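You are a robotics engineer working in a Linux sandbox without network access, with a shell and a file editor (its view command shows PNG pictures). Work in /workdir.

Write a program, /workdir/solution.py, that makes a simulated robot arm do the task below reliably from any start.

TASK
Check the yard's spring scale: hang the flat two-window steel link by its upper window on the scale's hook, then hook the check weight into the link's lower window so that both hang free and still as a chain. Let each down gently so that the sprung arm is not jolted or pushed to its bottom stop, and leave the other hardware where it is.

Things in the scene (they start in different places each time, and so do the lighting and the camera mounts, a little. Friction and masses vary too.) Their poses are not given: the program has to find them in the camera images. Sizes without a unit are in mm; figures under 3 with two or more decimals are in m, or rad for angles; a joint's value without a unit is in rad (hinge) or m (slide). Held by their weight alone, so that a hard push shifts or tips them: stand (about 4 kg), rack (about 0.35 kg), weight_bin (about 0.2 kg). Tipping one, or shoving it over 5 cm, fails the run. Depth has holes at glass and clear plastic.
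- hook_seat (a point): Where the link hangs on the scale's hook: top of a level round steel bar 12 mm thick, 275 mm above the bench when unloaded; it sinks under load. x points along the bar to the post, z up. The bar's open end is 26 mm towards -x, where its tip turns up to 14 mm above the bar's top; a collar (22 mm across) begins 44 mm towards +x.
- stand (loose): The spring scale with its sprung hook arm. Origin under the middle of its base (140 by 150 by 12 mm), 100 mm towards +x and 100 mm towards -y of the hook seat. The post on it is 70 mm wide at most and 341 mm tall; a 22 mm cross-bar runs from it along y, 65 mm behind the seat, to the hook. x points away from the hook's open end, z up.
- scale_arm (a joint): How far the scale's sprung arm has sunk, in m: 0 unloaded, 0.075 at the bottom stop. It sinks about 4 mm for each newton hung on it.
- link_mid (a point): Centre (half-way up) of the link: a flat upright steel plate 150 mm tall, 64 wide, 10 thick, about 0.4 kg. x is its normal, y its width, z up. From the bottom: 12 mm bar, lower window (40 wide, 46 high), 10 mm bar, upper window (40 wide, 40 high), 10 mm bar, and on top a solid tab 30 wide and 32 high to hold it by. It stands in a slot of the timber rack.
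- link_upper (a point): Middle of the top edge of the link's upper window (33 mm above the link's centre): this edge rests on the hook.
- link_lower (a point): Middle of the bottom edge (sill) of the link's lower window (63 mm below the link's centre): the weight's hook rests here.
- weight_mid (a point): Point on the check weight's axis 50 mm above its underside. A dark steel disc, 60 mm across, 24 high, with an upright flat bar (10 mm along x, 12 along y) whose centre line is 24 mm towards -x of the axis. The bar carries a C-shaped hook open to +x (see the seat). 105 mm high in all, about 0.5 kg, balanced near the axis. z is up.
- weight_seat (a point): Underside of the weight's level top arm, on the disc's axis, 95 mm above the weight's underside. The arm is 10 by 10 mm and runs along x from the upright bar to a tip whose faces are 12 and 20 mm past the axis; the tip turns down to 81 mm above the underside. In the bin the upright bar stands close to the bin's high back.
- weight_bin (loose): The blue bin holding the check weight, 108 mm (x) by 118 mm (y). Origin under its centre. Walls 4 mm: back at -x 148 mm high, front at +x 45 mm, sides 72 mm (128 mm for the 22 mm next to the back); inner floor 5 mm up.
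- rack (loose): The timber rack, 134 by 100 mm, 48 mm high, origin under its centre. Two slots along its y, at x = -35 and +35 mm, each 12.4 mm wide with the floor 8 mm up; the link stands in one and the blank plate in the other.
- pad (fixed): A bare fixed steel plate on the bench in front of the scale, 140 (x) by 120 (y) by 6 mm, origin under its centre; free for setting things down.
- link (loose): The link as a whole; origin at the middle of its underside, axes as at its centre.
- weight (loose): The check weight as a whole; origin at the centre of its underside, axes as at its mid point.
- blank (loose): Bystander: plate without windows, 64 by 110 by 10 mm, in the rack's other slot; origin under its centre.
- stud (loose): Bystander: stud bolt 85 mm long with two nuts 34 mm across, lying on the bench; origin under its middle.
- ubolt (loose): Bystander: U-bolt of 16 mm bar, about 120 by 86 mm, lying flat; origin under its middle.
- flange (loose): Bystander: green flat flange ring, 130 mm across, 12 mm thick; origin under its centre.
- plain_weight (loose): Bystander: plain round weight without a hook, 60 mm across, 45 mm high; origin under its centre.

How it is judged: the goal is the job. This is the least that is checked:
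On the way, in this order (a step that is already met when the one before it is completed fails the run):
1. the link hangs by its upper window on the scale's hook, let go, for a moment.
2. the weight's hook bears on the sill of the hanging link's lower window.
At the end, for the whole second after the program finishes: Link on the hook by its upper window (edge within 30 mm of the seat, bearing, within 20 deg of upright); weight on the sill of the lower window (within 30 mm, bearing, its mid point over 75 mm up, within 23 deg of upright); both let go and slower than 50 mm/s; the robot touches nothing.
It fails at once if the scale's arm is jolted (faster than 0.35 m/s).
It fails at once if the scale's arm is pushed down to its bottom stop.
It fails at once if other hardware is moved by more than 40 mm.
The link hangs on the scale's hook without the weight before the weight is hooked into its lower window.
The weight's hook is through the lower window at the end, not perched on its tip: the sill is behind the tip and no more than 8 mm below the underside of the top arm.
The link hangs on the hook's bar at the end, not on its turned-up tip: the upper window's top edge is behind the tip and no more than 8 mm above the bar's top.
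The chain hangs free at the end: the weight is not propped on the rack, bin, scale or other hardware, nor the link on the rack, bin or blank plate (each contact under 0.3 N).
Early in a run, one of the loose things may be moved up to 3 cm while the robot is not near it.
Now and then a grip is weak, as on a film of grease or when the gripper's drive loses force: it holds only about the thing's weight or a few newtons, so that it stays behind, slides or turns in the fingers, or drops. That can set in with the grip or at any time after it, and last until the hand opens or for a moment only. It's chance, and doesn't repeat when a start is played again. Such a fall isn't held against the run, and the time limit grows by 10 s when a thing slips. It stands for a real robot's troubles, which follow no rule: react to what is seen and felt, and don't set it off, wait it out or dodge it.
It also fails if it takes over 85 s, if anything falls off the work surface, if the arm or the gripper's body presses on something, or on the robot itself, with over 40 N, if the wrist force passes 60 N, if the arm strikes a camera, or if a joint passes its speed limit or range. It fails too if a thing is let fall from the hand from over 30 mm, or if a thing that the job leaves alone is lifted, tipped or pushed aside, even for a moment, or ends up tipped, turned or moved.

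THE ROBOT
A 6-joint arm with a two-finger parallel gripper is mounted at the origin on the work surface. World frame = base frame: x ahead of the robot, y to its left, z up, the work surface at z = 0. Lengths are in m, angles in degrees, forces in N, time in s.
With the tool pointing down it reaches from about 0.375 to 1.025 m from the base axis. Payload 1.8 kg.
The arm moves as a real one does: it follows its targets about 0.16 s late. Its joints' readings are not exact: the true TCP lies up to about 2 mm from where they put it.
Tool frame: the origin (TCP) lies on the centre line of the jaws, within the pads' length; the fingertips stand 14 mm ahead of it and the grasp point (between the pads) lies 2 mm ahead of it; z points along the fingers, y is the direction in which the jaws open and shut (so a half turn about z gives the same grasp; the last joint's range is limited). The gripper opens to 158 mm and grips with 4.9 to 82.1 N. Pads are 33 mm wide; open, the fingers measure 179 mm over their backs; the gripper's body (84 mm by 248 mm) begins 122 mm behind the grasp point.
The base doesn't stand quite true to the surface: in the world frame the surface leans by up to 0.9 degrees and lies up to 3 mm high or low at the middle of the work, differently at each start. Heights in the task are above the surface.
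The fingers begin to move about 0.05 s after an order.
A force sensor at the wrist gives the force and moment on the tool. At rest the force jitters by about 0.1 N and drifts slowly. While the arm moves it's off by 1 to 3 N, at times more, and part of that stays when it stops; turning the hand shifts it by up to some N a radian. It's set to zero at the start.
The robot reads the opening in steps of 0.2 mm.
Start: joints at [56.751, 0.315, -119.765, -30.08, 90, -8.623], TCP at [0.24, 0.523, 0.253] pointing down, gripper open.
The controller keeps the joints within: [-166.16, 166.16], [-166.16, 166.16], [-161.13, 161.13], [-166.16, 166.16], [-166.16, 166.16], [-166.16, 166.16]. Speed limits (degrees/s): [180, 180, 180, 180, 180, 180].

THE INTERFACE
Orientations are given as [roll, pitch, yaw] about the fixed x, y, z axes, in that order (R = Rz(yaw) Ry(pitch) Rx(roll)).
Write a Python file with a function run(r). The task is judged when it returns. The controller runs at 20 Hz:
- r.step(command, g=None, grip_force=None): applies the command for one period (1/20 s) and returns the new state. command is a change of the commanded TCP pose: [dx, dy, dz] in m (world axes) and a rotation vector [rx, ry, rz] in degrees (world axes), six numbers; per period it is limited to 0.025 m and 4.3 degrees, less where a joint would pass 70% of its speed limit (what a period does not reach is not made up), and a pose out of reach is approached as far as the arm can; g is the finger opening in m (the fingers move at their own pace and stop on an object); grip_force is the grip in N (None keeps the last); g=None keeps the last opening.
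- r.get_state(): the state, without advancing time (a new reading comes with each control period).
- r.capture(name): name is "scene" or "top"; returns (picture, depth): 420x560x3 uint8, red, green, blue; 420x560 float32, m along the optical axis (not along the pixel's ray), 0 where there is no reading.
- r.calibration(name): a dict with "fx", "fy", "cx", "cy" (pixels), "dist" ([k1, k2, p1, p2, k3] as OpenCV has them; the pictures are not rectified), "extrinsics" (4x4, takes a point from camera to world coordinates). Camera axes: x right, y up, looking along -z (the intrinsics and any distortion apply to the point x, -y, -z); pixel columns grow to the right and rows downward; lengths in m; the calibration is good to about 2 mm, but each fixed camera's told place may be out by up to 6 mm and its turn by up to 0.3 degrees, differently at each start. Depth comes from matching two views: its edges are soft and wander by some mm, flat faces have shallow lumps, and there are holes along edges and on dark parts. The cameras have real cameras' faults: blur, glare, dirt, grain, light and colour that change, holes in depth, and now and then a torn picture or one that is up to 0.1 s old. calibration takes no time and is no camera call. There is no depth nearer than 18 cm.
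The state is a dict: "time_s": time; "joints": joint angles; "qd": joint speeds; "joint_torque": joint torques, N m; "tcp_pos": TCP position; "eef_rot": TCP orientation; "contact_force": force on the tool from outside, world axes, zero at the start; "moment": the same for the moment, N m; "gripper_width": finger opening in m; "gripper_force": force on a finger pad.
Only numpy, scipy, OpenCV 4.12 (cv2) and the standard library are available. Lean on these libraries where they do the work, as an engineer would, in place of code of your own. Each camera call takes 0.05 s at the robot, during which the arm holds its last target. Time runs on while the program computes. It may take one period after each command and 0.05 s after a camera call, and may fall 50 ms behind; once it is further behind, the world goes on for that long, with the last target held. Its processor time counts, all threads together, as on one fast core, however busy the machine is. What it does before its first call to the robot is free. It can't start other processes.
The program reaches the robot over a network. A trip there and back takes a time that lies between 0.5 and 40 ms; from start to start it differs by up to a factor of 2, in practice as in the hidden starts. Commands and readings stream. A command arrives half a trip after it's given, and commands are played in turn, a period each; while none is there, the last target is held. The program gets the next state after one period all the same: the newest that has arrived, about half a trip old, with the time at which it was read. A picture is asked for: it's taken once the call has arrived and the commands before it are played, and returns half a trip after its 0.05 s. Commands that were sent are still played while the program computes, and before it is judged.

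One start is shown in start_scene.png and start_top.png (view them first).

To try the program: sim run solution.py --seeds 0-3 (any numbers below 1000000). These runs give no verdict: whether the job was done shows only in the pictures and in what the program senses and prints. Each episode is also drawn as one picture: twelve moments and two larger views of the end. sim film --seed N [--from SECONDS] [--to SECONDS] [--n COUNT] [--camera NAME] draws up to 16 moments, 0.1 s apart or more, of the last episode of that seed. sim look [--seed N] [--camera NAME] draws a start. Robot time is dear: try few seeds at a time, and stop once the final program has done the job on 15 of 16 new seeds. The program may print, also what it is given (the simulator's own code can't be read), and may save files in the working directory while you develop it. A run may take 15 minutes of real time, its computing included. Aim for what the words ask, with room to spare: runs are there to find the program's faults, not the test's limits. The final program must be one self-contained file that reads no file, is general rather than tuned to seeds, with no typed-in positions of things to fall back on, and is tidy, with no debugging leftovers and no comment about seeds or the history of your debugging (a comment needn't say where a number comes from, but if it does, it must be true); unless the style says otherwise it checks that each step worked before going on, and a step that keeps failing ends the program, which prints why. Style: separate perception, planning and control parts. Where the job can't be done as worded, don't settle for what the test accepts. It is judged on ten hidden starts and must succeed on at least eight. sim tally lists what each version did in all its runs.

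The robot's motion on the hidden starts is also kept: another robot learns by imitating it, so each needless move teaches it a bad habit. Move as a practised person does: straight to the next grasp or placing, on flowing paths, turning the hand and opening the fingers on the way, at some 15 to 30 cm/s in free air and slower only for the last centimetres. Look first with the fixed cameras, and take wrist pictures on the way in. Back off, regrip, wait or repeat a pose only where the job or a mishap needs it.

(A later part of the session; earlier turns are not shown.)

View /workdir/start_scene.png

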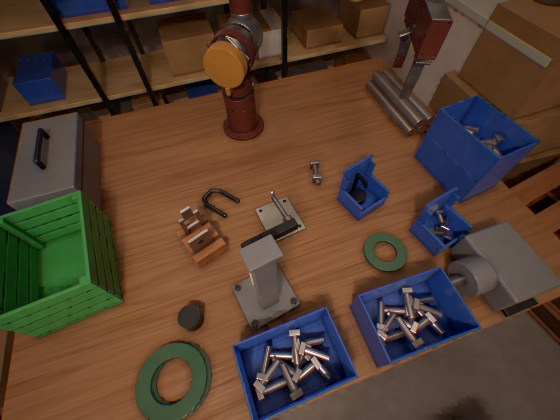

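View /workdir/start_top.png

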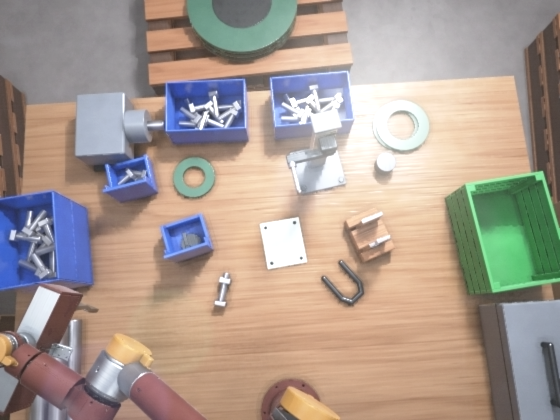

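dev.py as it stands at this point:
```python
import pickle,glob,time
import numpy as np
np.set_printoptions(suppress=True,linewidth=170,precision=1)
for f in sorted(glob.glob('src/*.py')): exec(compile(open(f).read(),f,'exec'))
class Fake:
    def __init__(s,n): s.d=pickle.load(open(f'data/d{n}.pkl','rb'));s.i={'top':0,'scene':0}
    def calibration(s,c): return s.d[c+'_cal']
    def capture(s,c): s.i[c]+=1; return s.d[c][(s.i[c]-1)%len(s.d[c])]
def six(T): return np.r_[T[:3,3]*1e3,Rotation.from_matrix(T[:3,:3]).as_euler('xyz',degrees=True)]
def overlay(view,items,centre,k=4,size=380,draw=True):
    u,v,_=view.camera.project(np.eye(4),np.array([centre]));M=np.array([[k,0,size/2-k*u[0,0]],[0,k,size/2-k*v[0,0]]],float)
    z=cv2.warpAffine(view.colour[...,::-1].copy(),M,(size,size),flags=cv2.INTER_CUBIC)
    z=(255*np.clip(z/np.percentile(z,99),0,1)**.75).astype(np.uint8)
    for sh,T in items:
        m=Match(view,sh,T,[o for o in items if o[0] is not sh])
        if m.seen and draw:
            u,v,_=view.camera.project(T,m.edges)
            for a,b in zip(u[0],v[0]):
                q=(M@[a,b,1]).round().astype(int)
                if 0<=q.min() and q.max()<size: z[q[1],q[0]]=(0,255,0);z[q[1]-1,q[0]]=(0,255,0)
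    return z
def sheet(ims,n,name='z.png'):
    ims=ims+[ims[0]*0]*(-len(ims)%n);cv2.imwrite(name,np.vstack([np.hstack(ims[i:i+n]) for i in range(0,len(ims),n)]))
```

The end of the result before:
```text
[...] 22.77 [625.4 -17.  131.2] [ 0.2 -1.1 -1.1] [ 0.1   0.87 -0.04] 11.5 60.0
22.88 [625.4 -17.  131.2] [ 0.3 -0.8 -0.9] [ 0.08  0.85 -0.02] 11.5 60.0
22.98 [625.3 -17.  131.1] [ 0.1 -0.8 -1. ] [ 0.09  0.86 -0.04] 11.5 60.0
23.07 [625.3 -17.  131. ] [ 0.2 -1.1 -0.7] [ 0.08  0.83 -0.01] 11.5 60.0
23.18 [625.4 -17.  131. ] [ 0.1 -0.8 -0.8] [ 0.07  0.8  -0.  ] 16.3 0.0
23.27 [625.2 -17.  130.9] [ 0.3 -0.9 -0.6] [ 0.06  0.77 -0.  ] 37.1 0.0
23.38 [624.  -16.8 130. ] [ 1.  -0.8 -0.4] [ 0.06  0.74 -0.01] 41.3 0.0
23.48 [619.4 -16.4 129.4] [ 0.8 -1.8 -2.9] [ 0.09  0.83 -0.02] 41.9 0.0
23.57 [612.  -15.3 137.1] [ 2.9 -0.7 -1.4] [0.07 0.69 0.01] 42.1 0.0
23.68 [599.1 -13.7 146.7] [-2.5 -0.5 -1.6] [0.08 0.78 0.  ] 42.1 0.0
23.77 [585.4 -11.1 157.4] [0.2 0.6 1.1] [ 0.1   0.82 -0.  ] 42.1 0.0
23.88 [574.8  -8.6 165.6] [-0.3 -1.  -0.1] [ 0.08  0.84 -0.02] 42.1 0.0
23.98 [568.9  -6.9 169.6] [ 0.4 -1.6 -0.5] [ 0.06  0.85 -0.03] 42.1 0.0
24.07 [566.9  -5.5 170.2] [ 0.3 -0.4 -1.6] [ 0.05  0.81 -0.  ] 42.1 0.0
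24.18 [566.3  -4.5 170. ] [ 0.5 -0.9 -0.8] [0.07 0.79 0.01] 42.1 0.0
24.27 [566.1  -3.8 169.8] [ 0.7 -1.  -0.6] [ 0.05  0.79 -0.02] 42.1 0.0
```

```bash
cd /workdir; cat > jt.py <<'E'
from dev import *
import sys
np.set_printoptions(precision=2)
def ik(tool):
    shoulder, a2, a3, side, wrist, hand = 0.3041, 0.4517, 0.423, 0.0862, 0.1999, 0.2913
    point = tool[:3, 3] - hand * tool[:3, 2]
    base = np.arctan2(point[1], point[0]) - np.arcsin(min(1, side / np.hypot(*point[:2])))
    axis = np.array([-np.sin(base), np.cos(base), 0]);rad=np.array([np.cos(base),np.sin(base),0])
    o = np.cross(tool[:3, 2], axis);o/=np.linalg.norm(o)
    span = point - side * axis - wrist * o - shoulder * UP
    e=np.arccos((span @ span - a2 ** 2 - a3 ** 2) / (2 * a2*a3))
    t2=np.arctan2(span@rad,span[2])-np.arctan2(a3*np.sin(e),a2+a3*np.cos(e))
    return np.degrees([base,t2,-e,np.arctan2(o@rad,o[2])-t2-e])
def load(k):
    L=pickle.load(open(f'data/run_{k}/log.pkl','rb'))['st'];T=pose(.23956,.52263,.25248,np.pi,0,65.374*DEG);C=[]
    for s in L:
        T=shifted(T,s['cmd'][:3]);T[:3,:3]=Rotation.from_rotvec(s['cmd'][3:]*DEG).as_matrix()@T[:3,:3];C.append(ik(T));s['T']=T
    return L,np.array(C)
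if __name__=='__main__':
  L,C=load(sys.argv[1])
  for a,b in zip(sys.argv[2::2],sys.argv[3::2]):
    I=[i for i,s in enumerate(L) if float(a)<=s['time_s']<=float(b)];c0=C[I[0]]
    for i in I: s=L[i];print('%.2f'%s['time_s'],C[i]-c0,s['joints'][:4]-c0,s['joint_torque'][:4].round(0),((s['tcp_pos']-L[I[0]]['T'][:3,3])*1e3).round(1),s['contact_force'].round(1))
    print()
E
python3 jt.py 0.27722 4.4 5.5 13.8 14.5 17.9 18.9 21.0 22.0
```

```text
4.44 [0. 0. 0. 0.] [-0.12 -0.08  0.05  0.27] [  3. -23.  16.  -8.] [-0.1 -1.2  0.3] [ 0.3 -1.1 -2. ]
4.49 [0. 0. 0. 0.] [-0.12 -0.04  0.04  0.12] [  4. -21.  15.  -8.] [ 0.5 -1.   0.4] [ 0.5 -0.6 -1.6]
4.54 [0. 0. 0. 0.] [-0.12 -0.03  0.05  0.03] [  5. -20.  14.  -8.] [ 1.  -0.9  0.7] [ 0.8 -0.8 -1.2]
4.59 [0. 0. 0. 0.] [-0.12 -0.04  0.05 -0.  ] [  6. -20.  14.  -8.] [ 1.2 -0.9  0.9] [ 0.6 -1.1 -1.1]
4.64 [0. 0. 0. 0.] [-0.11 -0.03  0.05 -0.02] [  7. -20.  13.  -8.] [ 1.2 -0.6  0.9] [ 1.1 -0.6 -1.1]
4.69 [0. 0. 0. 0.] [-0.11 -0.04  0.05 -0.01] [  8. -20.  13.  -8.] [ 1.1 -0.6  0.9] [ 0.2 -0.8 -1.3]
4.74 [0. 0. 0. 0.] [-0.12 -0.03  0.05 -0.02] [  8. -19.  14.  -8.] [ 1.2 -0.7  0.9] [ 0.6 -0.6 -0.6]
4.79 [-0.   -0.09  0.04  0.13] [-0.11 -0.04  0.03 -0.03] [  9. -19.  14.  -8.] [ 1.  -0.6  0.9] [ 0.3 -0.5 -0.4]
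4.84 [-0.   -0.36  0.16  0.52] [-0.11 -0.04  0.03 -0.03] [ 10. -23.  14.  -7.] [ 1.1 -0.6  0.9] [ 0.5 -0.2 -0.2]
4.89 [-0.01 -0.8   0.36  1.16] [-0.1  -0.04  0.04 -0.03] [  9. -37.  16.  -5.] [ 1.1 -0.6  0.9] [ 0.8 -0.5 -0.3]
4.94 [-0.01 -1.41  0.66  2.07] [-0.07 -0.04  0.03 -0.02] [  8. -54.  21.  -1.] [ 0.9 -0.5  0.8] [ 1.3 -0.1 -0.4]
4.99 [-0.02 -2.14  1.04  3.18] [-0.07 -0.17  0.02  0.34] [  9. -60.  28.  -1.] [-0.6 -1.   0.8] [ 4.   0.1 -5.2]
5.04 [-0.02 -2.86  1.44  4.31] [-0.09 -0.53  0.02  1.15] [ 10. -61.  33.  -2.] [-3.2 -3.4  1.8] [ 2.5 -3.3 -9. ]
5.09 [-0.03 -3.57  1.86  5.43] [-0.12 -1.09  0.23  2.17] [ 10. -59.  34.  -3.] [-4.7 -3.9  6. ] [ 0.5 -2.9 -9.7]
5.14 [-0.04 -4.33  2.35  6.68] [-0.05 -1.8   0.61  3.13] [ 10. -54.  32.  -3.] [-4.2 -2.7 13.5] [-1.8 -2.5 -9.4]
5.19 [-0.05 -5.22  2.96  8.18] [-0.05 -2.55  1.07  4.11] [ 10. -51.  30.  -2.] [-3.  -1.5 22.2] [ 0.1 -1.9 -5. ]
5.24 [-0.06 -6.22  3.72  9.94] [-0.06 -3.3   1.53  5.26] [  9. -52.  31.  -2.] [-2.4 -2.1 30.2] [ 1.8 -2.8 -4.3]
5.29 [-0.07 -7.22  4.56 11.79] [-0.08 -4.09  2.    6.63] [  9. -55.  33.  -2.] [-3.  -2.4 38. ] [ 1.4 -2.7 -6.7]
5.34 [-0.08 -8.17  5.45 13.63] [-0.05 -4.95  2.56  8.18] [  9. -55.  35.  -3.] [-3.8 -2.2 47. ] [ 0.2 -1.2 -6.3]
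5.39 [-0.09 -9.07  6.39 15.46] [-0.05 -5.89  3.26  9.84] [  8. -52.  35.  -3.] [-3.9 -2.  57.7] [-1.2  0.8 -7.5]
5.44 [-0.13 -9.92  7.35 17.27] [-0.06 -6.85  4.08 11.53] [  8. -50.  34.  -2.] [-3.2 -2.3 69.7] [ 0.1 -1.2 -5. ]
5.49 [ -0.29 -10.74   8.31  19.06] [-0.07 -7.8   4.96 13.27] [  6. -48.  33.  -2.] [-2.6 -2.1 82.2] [-0.  -2.2 -3.6]

13.84 [0. 0. 0. 0.] [-0.    0.13 -0.03 -0.22] [ -5. -17.  12.  -8.] [ 0.3 -0.4 -0.7] [ 0.4 -1.  -1.1]
13.89 [-0.   -0.3   0.08  0.38] [-0.    0.13 -0.03 -0.23] [ -5. -25.  12.  -7.] [ 0.3 -0.3 -0.7] [ 0.7 -0.8 -1.1]
13.94 [-0.   -0.86  0.24  1.11] [-0.01  0.13 -0.03 -0.23] [ -5. -42.  14.  -5.] [ 0.3 -0.4 -0.7] [ 0.3 -0.9 -0.6]
13.99 [-0.01 -1.66  0.48  2.14] [-0.01  0.11 -0.04 -0.19] [ -5. -54.  17.  -1.] [ 0.1 -0.3 -0.7] [ 1.6 -1.9 -3.1]
14.04 [-0.01 -2.66  0.81  3.47] [-0.03 -0.13 -0.08  0.32] [ -5. -60.  24.  -2.] [-1.7  0.9 -0.4] [ 1.  -1.1 -6.4]
14.09 [-0.02 -3.84  1.24  5.08] [-0.   -0.67 -0.14  1.27] [ -5. -60.  31.  -3.] [-4.7  3.1  1. ] [-1.6 -0.4 -7.8]
14.14 [-0.03 -5.06  1.73  6.8 ] [-0.   -1.43 -0.01  2.4 ] [ -5. -59.  32.  -4.] [-5.9  4.6  5.3] [-0.6  1.5 -9.3]
14.19 [-0.03 -6.24  2.25  8.5 ] [-0.   -2.41  0.32  3.62] [ -6. -56.  31.  -3.] [-5.5  4.  13. ] [-0.6 -0.2 -7.8]
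14.24 [-0.04 -7.38  2.81 10.2 ] [-0.02 -3.52  0.78  4.98] [ -6. -51.  29.  -2.] [-4.3  2.9 22.5] [-0.  -1.6 -6.9]
14.29 [-0.05 -8.48  3.4  11.88] [-0.   -4.68  1.27  6.49] [ -6. -48.  28.  -2.] [-3.3  2.5 32.4] [ 1.2 -0.5 -4.7]
14.34 [-0.05 -9.54  4.02 13.56] [ 0.   -5.84  1.78  8.11] [ -6. -46.  29.  -2.] [-2.9  2.5 42.1] [ 0.8 -0.4 -5.2]
14.39 [ -0.01 -10.57   4.65  15.23] [-0.01 -6.97  2.3   9.77] [ -7. -45.  30.  -2.] [-3.   2.3 51.6] [ 0.8 -1.7 -5.8]
14.44 [  0.16 -11.56   5.21  16.78] [-0.01 -8.08  2.85 11.45] [ -5. -45.  31.  -3.] [-3.1  2.2 61.1] [ 0.2 -0.3 -8. ]
14.49 [  0.44 -12.4    5.62  18.02] [-0.   -9.15  3.44 13.09] [  0. -44.  31.  -3.] [-3.   2.4 70.9] [ 0.5  0.  -5.3]

17.94 [0. 0. 0. 0.] [-0.37 -6.14  1.75 11.09] [  9. -23.   1.  -9.] [ 8.  -1.2  1.2] [-0.5  0.3 -0.4]
17.99 [ 0.04  0.75 -0.1  -1.2 ] [-0.24 -3.8   1.2   7.07] [  9. -33.  -0.  -8.] [ 5.9 -0.8 -0.3] [-1.2  0.  -1.8]
18.04 [ 0.04  0.75 -0.1  -1.2 ] [-0.14 -2.06  0.84  4.13] [  9. -33.  -2.  -8.] [ 4.4 -0.5 -1.2] [-0.7 -1.  -1.4]
18.09 [ 0.04  0.75 -0.1  -1.2 ] [-0.06 -0.84  0.63  2.05] [  9. -34.  -3.  -7.] [ 3.7 -0.2 -1.4] [-0.6 -0.8 -0.7]
18.14 [ 0.04  0.75 -0.1  -1.2 ] [-0.02 -0.11  0.5   0.81] [  9. -30.  -4.  -8.] [ 3.2 -0.2 -1.5] [-0.8 -1.1 -1.2]
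18.19 [ 0.04  0.75 -0.1  -1.2 ] [0.01 0.26 0.44 0.1 ] [  9. -25.  -5.  -8.] [ 3.2 -0.1 -1. ] [-0.  -1.6 -1.4]
18.24 [ 0.04  0.75 -0.1  -1.2 ] [ 0.03  0.42  0.37 -0.33] [  9. -21.  -5.  -8.] [ 3.1 -0.1 -0.4] [-0.1 -1.6 -1.3]
18.29 [ 0.04  0.75 -0.1  -1.2 ] [ 0.04  0.48  0.28 -0.59] [  9. -19.  -5.  -8.] [ 2.7 -0.1  0.2] [ 0.7 -1.2 -0.6]
18.34 [ 0.04  0.75 -0.1  -1.2 ] [ 0.04  0.5   0.2  -0.73] [  8. -18.  -5.  -8.] [2.2 0.  0.5] [ 0.4 -1.1 -0.5]
18.39 [ 0.04  0.75 -0.1  -1.2 ] [ 0.04  0.51  0.13 -0.81] [  9. -17.  -5.  -8.] [1.8 0.  0.6] [ 0.5 -0.9 -0.4]
18.44 [ 0.04  0.75 -0.1  -1.2 ] [ 0.05  0.52  0.08 -0.87] [  9. -17.  -5.  -8.] [1.4 0.1 0.6] [ 0.2 -0.8 -0.7]
18.49 [ 0.04  0.75 -0.1  -1.2 ] [ 0.05  0.53  0.04 -0.9 ] [  9. -17.  -5.  -8.] [1.  0.1 0.5] [ 0.4 -1.  -0.8]
18.54 [ 0.04  0.75 -0.1  -1.2 ] [ 0.05  0.54  0.01 -0.92] [  9. -17.  -5.  -8.] [0.7 0.1 0.4] [ 0.3 -1.  -0.5]
18.59 [ 0.04  0.75 -0.1  -1.2 ] [ 0.05  0.55 -0.01 -0.94] [  9. -17.  -5.  -8.] [0.5 0.1 0.3] [ 0.2 -0.8 -0.5]
18.64 [ 0.04  0.75 -0.1  -1.2 ] [ 0.05  0.57 -0.03 -0.95] [  8. -17.  -5.  -8.] [0.3 0.1 0.2] [ 0.3 -0.8 -0.8]
18.69 [ 0.04  0.75 -0.1  -1.2 ] [ 0.05  0.58 -0.04 -0.95] [  8. -17.  -5.  -8.] [0.1 0.2 0.1] [ 0.4 -0.9 -0.9]
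18.74 [ 0.04  0.75 -0.1  -1.2 ] [ 0.05  0.59 -0.05 -0.96] [  8. -17.  -5.  -8.] [0.  0.2 0. ] [ 0.4 -1.1 -0.6]
18.79 [ 0.04  0.75 -0.1  -1.2 ] [ 0.05  0.59 -0.06 -0.97] [  8. -17.  -5.  -8.] [-0.1  0.2 -0. ] [ 0.5 -1.  -0.7]
18.84 [ 0.04  0.75 -0.1  -1.2 ] [ 0.05  0.6  -0.07 -0.97] [  8. -17.  -5.  -8.] [-0.1  0.2 -0.1] [ 0.3 -0.8 -1. ]
18.89 [ 0.04  0.75 -0.1  -1.2 ] [ 0.05  0.6  -0.07 -0.97] [  8. -17.  -5.  -8.] [-0.2  0.2 -0.1] [ 0.5 -0.9 -0.8]

21.02 [0. 0. 0. 0.] [-0.03 -0.11 -0.08  0.12] [ -9. -43.  21.  -4.] [-0.8 -0.  -0.1] [ 0.2 -0.7 -5.5]
21.07 [0.03 0.15 0.34 0.16] [-0.03 -0.11 -0.07  0.13] [ -9. -41.  22.  -4.] [-0.7 -0.1 -0.1] [ 0.3 -0.8 -5.6]
21.12 [0.09 0.39 0.9  0.44] [-0.02 -0.11 -0.02  0.18] [ -7. -33.  23.  -4.] [-0.4 -0.1 -0. ] [-0.2 -0.5 -5.6]
21.18 [0.14 0.69 1.56 0.76] [-0.02 -0.1   0.14  0.3 ] [ -5. -18.  25.  -4.] [ 0.9 -0.2  0.6] [-0.7 -1.1 -6.2]
21.23 [0.12 1.01 2.22 1.07] [-0.02 -0.09  0.49  0.47] [ -3. -11.  25.  -4.] [ 3.7 -0.7  2.2] [ 0.2 -1.4 -5.5]
21.27 [0.06 1.35 2.88 1.39] [-0.02  0.06  1.03  0.63] [ -2. -10.  23.  -4.] [ 8.2 -1.2  4. ] [ 0.2  0.  -4. ]
21.32 [0.   1.69 3.54 1.71] [-0.02  0.34  1.65  0.88] [ -3. -12.  22.  -4.] [12.9 -2.   4.7] [ 0.7 -1.2 -4.5]
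21.38 [-0.06  2.03  4.2   2.03] [-0.03  0.69  2.27  1.2 ] [ -5. -14.  22.  -4.] [17.2 -2.8  4.3] [-0.4 -0.8 -4.9]
21.43 [-0.12  2.37  4.86  2.35] [-0.02  1.08  2.9   1.54] [ -7. -16.  22.  -4.] [21.4 -3.3  3.4] [ 0.4 -0.2 -5.5]
21.48 [-0.17  2.74  5.47  2.59] [-0.02  1.47  3.53  1.87] [ -9. -17.  23.  -4.] [25.8 -3.9  2.7] [-0.1 -1.1 -5.2]
21.52 [-0.2   3.21  5.86  2.5 ] [-0.03  1.85  4.18  2.17] [-11. -17.  22.  -4.] [30.3 -4.7  2.2] [-1.  -0.5 -5.6]
21.57 [-0.22  3.8   6.06  2.11] [-0.04  2.25  4.81  2.4 ] [-10. -16.  21.  -4.] [34.9 -5.4  1.9] [-0.   0.6 -5.4]
21.62 [-0.22  4.34  6.1   1.62] [-0.07  2.68  5.35  2.45] [ -9. -15.  19.  -5.] [39.  -6.4  1.4] [ 1.6 -0.4 -4.5]
21.68 [-0.22  4.78  6.07  1.14] [-0.12  3.16  5.76  2.42] [ -9. -15.  18.  -7.] [41.8 -7.4 -0.4] [ 1.2 -1.  -3.5]
21.73 [-0.22  5.23  6.05  0.68] [-0.14  3.68  5.98  2.43] [ -9. -17.  18. -10.] [42.7 -7.8 -4.3] [ 1.7 -1.1 -4. ]
21.77 [-0.21  5.67  6.03  0.21] [-0.16  4.22  6.    2.21] [ -9. -20.  21. -11.] [42.3 -7.8 -8.7] [ 0.6  0.3 -6.5]
21.82 [-0.21  6.12  6.01 -0.25] [-0.16  4.71  5.99  1.75] [ -9. -21.  22. -11.] [ 42.2  -7.9 -11.6] [ 0.7 -0.8 -6.8]
21.88 [-0.21  6.57  6.   -0.72] [-0.17  5.16  6.03  1.17] [ -9. -20.  21. -10.] [ 43.2  -8.1 -13. ] [ 0.7 -1.2 -5.1]
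21.93 [-0.21  7.02  5.98 -1.18] [-0.18  5.59  6.04  0.59] [ -9. -19.  21. -10.] [ 43.9  -8.4 -14.3] [ 1.  -0.4 -3.5]
21.98 [-0.2   7.47  5.97 -1.64] [-0.18  6.04  6.03  0.1 ] [ -9. -19.  20. -10.] [ 44.   -8.4 -16.5] [-0.1 -0.9 -4.8]
```

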